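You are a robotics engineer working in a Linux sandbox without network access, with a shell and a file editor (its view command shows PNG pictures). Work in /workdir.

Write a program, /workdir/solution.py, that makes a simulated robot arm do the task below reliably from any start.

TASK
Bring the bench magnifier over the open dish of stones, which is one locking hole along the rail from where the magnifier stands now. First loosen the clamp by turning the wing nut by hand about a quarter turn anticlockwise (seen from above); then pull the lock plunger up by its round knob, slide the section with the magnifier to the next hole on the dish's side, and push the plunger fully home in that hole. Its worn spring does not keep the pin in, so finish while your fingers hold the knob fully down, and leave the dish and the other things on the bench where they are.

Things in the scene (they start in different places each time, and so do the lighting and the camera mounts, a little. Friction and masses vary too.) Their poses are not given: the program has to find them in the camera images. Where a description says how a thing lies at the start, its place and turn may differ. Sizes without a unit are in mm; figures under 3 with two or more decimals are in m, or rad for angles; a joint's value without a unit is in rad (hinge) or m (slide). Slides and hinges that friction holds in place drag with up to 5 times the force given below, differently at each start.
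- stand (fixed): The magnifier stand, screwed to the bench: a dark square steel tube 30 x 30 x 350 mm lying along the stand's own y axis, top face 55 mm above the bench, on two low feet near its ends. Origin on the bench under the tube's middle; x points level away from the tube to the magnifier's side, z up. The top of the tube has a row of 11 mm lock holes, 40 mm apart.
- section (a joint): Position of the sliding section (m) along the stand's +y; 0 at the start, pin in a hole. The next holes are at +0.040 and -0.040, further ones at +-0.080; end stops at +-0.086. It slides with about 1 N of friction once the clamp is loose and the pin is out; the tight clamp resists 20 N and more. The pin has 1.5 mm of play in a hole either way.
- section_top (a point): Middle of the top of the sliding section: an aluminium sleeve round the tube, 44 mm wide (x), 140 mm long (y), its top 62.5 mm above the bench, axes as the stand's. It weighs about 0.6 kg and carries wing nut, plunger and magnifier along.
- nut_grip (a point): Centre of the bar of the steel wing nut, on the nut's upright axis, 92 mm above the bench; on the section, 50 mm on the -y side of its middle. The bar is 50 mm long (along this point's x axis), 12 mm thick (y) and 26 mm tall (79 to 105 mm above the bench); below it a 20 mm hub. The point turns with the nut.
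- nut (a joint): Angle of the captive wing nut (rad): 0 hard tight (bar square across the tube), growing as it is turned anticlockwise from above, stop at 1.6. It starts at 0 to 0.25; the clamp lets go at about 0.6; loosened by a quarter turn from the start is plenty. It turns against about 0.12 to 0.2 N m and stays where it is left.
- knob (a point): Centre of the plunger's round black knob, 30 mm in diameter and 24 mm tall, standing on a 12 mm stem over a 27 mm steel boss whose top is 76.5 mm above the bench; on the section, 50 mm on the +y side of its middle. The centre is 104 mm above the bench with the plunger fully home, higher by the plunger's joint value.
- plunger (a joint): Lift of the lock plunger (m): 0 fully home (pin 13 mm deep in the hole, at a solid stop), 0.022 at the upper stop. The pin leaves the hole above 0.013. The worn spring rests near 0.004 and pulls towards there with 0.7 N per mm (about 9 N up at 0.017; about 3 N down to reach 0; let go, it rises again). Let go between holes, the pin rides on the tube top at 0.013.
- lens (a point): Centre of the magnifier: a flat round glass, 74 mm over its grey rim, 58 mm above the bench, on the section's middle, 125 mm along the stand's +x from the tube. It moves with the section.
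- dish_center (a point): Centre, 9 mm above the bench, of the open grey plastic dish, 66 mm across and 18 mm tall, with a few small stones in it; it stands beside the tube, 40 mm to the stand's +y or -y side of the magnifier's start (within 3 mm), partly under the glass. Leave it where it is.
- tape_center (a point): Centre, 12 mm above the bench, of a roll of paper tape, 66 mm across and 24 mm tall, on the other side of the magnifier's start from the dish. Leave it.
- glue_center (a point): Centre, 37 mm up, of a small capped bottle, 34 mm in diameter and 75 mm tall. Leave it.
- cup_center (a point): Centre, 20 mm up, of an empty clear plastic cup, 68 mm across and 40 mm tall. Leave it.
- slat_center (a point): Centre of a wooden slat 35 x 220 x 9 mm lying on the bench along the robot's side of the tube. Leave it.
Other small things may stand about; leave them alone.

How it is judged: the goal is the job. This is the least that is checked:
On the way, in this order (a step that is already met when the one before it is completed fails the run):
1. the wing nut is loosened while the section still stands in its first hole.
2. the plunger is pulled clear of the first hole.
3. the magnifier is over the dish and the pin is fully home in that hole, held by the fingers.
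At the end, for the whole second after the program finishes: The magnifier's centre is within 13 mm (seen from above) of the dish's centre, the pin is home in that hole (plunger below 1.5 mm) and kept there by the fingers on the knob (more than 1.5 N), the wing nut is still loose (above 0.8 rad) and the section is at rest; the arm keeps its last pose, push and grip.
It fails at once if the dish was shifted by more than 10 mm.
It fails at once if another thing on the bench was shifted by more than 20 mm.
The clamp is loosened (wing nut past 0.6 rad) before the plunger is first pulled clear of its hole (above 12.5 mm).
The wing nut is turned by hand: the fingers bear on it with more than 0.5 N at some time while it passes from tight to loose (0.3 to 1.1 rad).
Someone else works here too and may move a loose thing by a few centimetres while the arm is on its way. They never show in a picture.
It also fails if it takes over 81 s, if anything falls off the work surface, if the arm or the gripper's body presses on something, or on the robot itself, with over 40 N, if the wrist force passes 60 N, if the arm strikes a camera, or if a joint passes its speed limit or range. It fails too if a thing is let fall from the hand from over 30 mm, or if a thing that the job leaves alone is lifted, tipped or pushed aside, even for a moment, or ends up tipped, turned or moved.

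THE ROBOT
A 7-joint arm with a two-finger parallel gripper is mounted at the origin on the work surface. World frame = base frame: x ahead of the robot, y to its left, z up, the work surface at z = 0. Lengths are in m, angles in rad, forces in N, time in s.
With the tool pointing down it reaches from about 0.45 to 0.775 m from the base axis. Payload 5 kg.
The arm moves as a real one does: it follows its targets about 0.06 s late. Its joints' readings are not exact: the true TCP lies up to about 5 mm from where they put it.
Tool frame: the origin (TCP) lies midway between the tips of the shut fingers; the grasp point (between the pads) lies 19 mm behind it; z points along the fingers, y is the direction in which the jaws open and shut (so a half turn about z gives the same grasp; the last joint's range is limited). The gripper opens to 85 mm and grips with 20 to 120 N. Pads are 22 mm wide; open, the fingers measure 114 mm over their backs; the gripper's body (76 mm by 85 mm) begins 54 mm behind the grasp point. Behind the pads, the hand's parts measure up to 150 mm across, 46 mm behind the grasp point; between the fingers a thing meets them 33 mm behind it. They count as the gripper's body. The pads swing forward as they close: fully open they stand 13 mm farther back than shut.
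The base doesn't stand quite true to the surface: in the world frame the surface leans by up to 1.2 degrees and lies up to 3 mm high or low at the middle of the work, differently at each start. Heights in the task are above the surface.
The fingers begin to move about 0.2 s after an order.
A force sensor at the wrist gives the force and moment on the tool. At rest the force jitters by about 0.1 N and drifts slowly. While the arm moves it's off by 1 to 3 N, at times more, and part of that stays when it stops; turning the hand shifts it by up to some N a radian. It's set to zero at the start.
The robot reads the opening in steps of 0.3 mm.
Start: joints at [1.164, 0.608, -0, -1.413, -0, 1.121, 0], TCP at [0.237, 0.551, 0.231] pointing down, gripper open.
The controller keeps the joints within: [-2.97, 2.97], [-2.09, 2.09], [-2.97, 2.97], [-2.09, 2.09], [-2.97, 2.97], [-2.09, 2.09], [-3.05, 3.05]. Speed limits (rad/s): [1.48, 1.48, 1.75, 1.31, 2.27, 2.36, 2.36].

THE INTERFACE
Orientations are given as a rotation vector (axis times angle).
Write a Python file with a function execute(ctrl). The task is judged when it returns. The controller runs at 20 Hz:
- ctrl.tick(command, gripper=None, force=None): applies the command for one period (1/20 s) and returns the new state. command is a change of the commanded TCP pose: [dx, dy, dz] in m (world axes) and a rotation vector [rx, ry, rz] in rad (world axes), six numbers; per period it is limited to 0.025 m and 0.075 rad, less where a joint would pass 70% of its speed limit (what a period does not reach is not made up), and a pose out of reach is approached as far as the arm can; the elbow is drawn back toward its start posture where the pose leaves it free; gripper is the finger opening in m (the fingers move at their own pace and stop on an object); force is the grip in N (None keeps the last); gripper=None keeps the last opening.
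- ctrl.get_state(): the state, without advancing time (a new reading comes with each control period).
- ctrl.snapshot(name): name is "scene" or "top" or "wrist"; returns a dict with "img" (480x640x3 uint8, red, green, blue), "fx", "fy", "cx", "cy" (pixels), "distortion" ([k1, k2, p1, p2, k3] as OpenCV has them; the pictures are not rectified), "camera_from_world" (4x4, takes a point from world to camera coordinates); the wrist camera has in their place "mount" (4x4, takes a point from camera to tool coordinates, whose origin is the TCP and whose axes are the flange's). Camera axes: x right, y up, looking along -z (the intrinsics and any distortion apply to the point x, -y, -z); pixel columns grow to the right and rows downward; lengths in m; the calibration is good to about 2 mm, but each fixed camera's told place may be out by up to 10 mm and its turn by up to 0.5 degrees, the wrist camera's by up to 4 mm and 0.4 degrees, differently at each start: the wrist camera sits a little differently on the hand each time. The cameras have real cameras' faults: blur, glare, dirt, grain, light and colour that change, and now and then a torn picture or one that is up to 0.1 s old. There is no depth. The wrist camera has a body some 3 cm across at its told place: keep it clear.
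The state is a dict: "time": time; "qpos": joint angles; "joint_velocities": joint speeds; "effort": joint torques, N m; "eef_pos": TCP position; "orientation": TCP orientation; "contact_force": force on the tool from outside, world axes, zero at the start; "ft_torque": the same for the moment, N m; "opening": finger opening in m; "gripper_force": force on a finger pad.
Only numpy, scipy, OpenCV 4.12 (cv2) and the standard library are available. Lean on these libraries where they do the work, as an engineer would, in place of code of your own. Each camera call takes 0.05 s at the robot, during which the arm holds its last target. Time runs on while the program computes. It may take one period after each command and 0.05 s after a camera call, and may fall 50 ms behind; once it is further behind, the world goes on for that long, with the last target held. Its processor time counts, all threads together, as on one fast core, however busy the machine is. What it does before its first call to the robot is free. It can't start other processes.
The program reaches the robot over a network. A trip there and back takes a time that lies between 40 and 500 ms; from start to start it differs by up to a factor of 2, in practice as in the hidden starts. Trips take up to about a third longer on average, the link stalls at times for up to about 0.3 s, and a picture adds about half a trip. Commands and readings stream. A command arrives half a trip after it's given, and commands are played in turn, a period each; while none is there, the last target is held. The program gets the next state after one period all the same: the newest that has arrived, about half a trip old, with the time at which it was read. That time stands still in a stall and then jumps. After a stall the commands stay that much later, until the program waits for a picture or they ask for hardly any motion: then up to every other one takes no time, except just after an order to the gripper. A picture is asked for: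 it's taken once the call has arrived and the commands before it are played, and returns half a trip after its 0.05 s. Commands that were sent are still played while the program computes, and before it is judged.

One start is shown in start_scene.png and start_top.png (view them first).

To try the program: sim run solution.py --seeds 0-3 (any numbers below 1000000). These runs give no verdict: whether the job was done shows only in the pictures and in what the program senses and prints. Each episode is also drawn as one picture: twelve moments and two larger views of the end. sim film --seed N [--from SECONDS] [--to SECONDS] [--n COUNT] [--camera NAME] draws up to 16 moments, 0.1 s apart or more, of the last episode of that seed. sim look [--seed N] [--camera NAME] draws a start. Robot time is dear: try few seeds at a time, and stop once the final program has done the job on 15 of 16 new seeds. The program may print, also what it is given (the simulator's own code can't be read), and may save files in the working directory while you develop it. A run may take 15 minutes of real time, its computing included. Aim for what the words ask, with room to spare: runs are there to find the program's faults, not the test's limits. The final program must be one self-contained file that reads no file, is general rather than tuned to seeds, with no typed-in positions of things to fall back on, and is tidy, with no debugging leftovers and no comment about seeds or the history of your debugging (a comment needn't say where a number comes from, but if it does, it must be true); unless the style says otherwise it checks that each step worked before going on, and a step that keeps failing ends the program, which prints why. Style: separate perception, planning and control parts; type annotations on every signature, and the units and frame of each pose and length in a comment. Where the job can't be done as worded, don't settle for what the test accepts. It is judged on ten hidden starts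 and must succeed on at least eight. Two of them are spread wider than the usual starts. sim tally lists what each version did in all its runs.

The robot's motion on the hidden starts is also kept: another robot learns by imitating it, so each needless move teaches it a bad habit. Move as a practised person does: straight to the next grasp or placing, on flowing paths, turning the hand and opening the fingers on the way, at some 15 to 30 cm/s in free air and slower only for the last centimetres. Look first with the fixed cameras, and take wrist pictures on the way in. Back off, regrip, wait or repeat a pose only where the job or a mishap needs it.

View /workdir/start_scene.png

View /workdir/start_top.png

```bash
cd /workdir; ls -la; sim --help; nproc; python3 -c "import cv2,scipy,sys;print(cv2.__version__,scipy.__version__,sys.version)"
```

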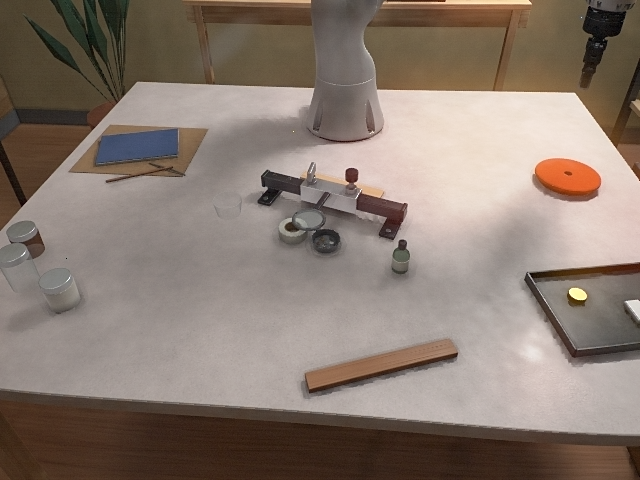

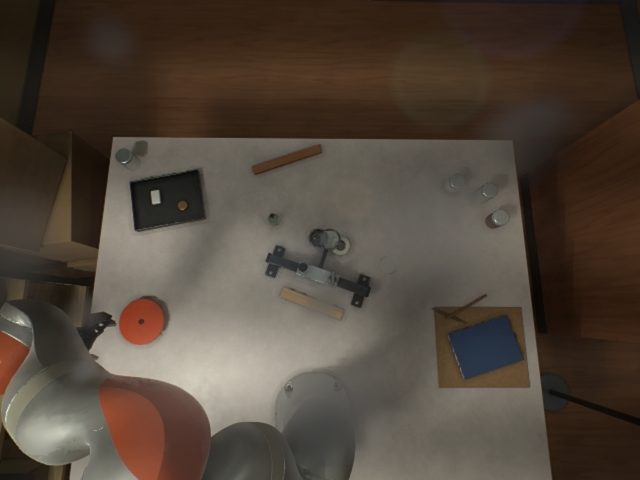

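```text
total 688
drwxr-xr-x  3 agent agent   4096 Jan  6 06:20 .
drwxr-xr-x 23 root  root    4096 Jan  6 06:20 ..
drwxr-xr-x  2 agent agent   4096 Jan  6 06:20 pics
-rw-r--r--  1 agent agent 392898 Jan  1  1970 start_scene.png
-rw-r--r--  1 agent agent 298893 Jan  1  1970 start_top.png
usage: sim [-h] {run,look,film,tally} ...

positional arguments:
  {run,look,film,tally}

options:
  -h, --help            show this help message and exit
4
4.12.0 1.16.1 3.13.15 (main, Aug  5 2026, 12:25:43) [GCC 15.3.0]
```

```bash
cd /workdir; for c in run look film tally; do sim $c --help; done; ls pics; for s in 1 2 3; do sim look --seed $s; done; sim look --seed 1 --camera wrist; ls pics
```

```text
usage: sim run [-h] [--seeds SEEDS] [--film] program

positional arguments:
  program

options:
  -h, --help     show this help message and exit
  --seeds SEEDS
  --film
usage: sim look [-h] [--seed SEED] [--camera CAMERA]

options:
  -h, --help       show this help message and exit
  --seed SEED
  --camera CAMERA
usage: sim film [-h] [--seed SEED] [--from START] [--to STOP] [--n N]
                [--camera CAMERA]

options:
  -h, --help       show this help message and exit
  --seed SEED
  --from START
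  --to STOP
  --n N
  --camera CAMERA
usage: sim tally [-h] [program]

positional arguments:
  program

options:
  -h, --help  show this help message and exit
picture: /workdir/pics/look_1.png
picture: /workdir/pics/look_2.png
picture: /workdir/pics/look_3.png
picture: /workdir/pics/look_4.png
look_1.png
look_2.png
look_3.png
look_4.png
```

View /workdir/pics/look_1.png

View /workdir/pics/look_2.png

View /workdir/pics/look_4.png

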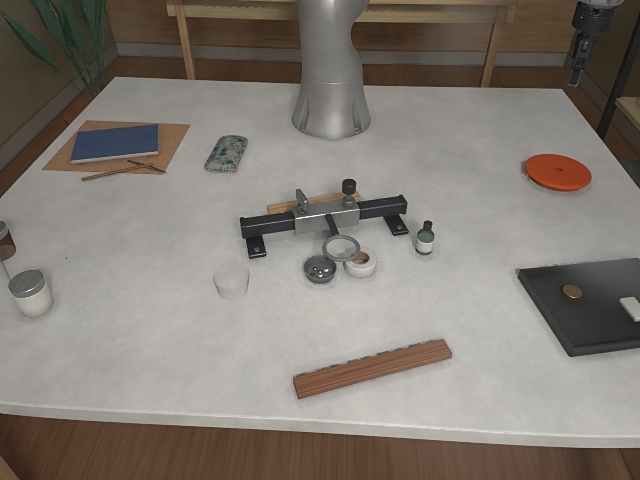

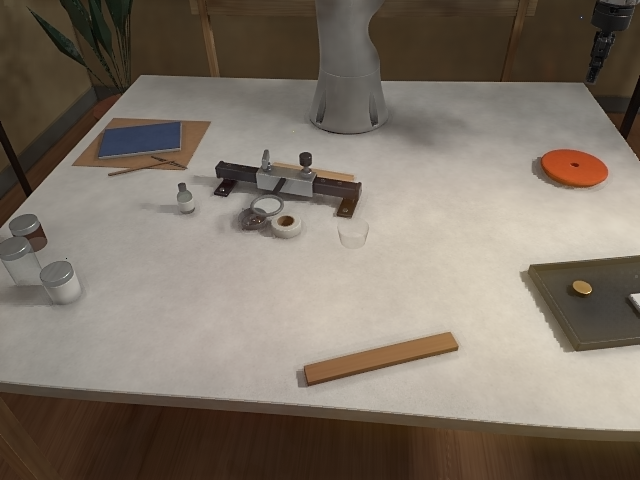

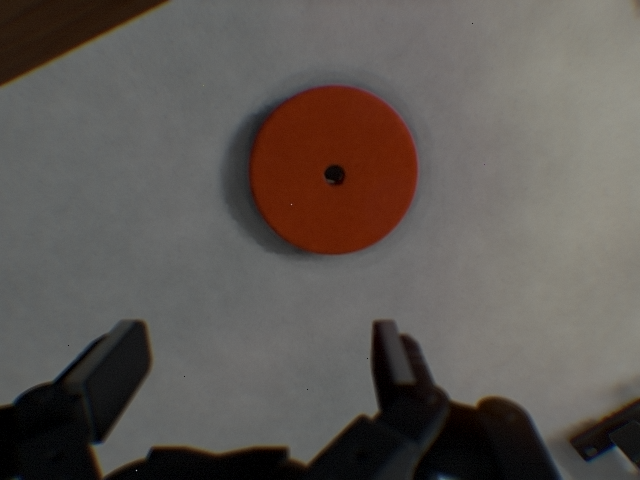

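```bash
cd /workdir; mkdir -p data; cat > probe0.py <<'E'
import pickle, time, numpy as np, os
def execute(ctrl):
    s=ctrl.get_state()
    d={'state':s}
    for n in ('scene','top','wrist'):
        d[n]=ctrl.snapshot(n)
        print(n, ctrl.get_state()['time'])
    k=len(os.listdir('/workdir/data'))
    pickle.dump(d,open(f'/workdir/data/s_{time.time_ns()}.pkl','wb'))
    np.set_printoptions(precision=4,suppress=True)
    print(s)
    for n in ('scene','top','wrist'):
        print(n,{k:v for k,v in d[n].items() if k!='img'})
E
sim run probe0.py --seeds 0-1; ls data pics
```

```text
seed 0: ran (2.73 s)
  peaks (forces smoothed over 0.04 s; joint_speed as a share of its limit): {'wrist_N': 0.04, 'joint_speed': 0.0}
  printed:
    scene 0.3167
    top 0.8333
    wrist 1.2667
    {'time': 0.0, 'qpos': array([ 1.164 ,  0.6078,  0.    , -1.4132, -0.    ,  1.1206,  0.    ]), 'joint_velocities': array([-0.0017, -0.0006, -0.0014, -0.0003,  0.0009,  0.0022,  0.0001]), 'effort': array([ -0.3047, -58.7165,  -0.6835,  23.6826,  -0.6521,   0.0292,
             0.0087]), 'eef_pos': array([0.2374, 0.551 , 0.2313]), 'orientation': array([-2.6244, -1.7269, -0.    ]), 'contact_force': array([0., 0., 0.]), 'ft_torque': array([-0.0032, -0.0021, -0.0048]), 'gripper_force': 0.0, 'opening': 0.085466}
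    scene {'fx': 492.4, 'fy': 492.4, 'cx': 318.6, 'cy': 200.5, 'distortion': array([ 0.16, -0.22,  0.  ,  0.  ,  0.  ]), 'camera_from_world': array([[-0.0908,  0.9957,  0.0204,  0.0624],
           [-0.6155, -0.0723,  0.7848,  0.2488],
           [ 0.7829,  0.0587,  0.6194, -1.5123],
           [ 0.    ,  0.    ,  0.    ,  1.    ]])}
    top {'fx': 350.0733333333333, 'fy': 350.0733333333333, 'cx': 318.3, 'cy': 240.21333333333334, 'distortion': array([0., 0., 0., 0., 0.]), 'camera_from_world': array([[-0.0282, -0.9995, -0.0136, -0.0172],
           [ 0.9777, -0.0304,  0.2078, -0.5463],
           [-0.2082, -0.0074,  0.9781, -1.1222],
           [ 0.    ,  0.    ,  0.    ,  1.    ]])}
    wrist {'fx': 393.1, 'fy': 392.61, 'cx': 321.73, 'cy': 241.0, 'distortion': array([-0.0536,  0.0594, -0.0008, -0.    , -0.0202]), 'mount': array([[-0.0007,  0.9486,  0.3165,  0.0812],
           [ 1.    ,  0.0005,  0.0007,  0.022 ],
           [ 0.0005,  0.3165, -0.9486, -0.1423],
           [ 0.    ,  0.    ,  0.    ,  1.    ]])}
seed 1: ran (2.88 s)
  peaks (forces smoothed over 0.04 s; joint_speed as a share of its limit): {'wrist_N': 0.02, 'joint_speed': 0.0}
  printed:
    scene 0.35
    top 0.925
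    wrist 1.425
    {'time': 0.0, 'qpos': array([ 1.164 ,  0.6078,  0.    , -1.4132,  0.    ,  1.1206, -0.    ]), 'joint_velocities': array([-0.0016, -0.0001,  0.002 ,  0.0016,  0.001 ,  0.0016,  0.0009]), 'effort': array([ -0.8917, -58.0914,  -0.946 ,  23.9469,  -0.6742,  -0.0162,
             0.0085]), 'eef_pos': array([0.2374, 0.551 , 0.2313]), 'orientation': array([ 2.6244,  1.7269, -0.    ]), 'contact_force': array([0., 0., 0.]), 'ft_torque': array([ 0.0048, -0.0109,  0.0032]), 'gripper_force': 0.0, 'opening': 0.085466}
    scene {'fx': 492.4, 'fy': 492.4, 'cx': 318.6, 'cy': 200.5, 'distortion': array([ 0.16, -0.22,  0.  ,  0.  ,  0.  ]), 'camera_from_world': array([[-0.057 ,  0.9983,  0.0095,  0.0377],
           [-0.5876, -0.0412,  0.8081,  0.2493],
           [ 0.8071,  0.0405,  0.589 , -1.4989],
           [ 0.    ,  0.    ,  0.    ,  1.    ]])}
    top {'fx': 350.0733333333333, 'fy': 350.0733333333333, 'cx': 318.3, 'cy': 240.21333333333334, 'distortion': array([0., 0., 0., 0., 0.]), 'camera_from_world': array([[-0.0399, -0.9991, -0.0104,  0.0095],
           [ 0.9789, -0.0412,  0.2002, -0.538 ],
           [-0.2004, -0.0022,  0.9797, -1.1455],
           [ 0.    ,  0.    ,  0.    ,  1.    ]])}
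    wrist {'fx': 393.1, 'fy': 392.61, 'cx': 321.73, 'cy': 241.0, 'distortion': array([-0.0536,  0.0594, -0.0008, -0.    , -0.0202]), 'mount': array([[-0.0007,  0.9486,  0.3165,  0.0812],
           [ 1.    ,  0.0005,  0.0007,  0.022 ],
           [ 0.0005,  0.3165, -0.9486, -0.1423],
           [ 0.    ,  0.    ,  0.    ,  1.    ]])}
2 run
data:
s_1799216561757586141.pkl
s_1799216564364166339.pkl

pics:
look_1.png
look_2.png
look_3.png
look_4.png
```

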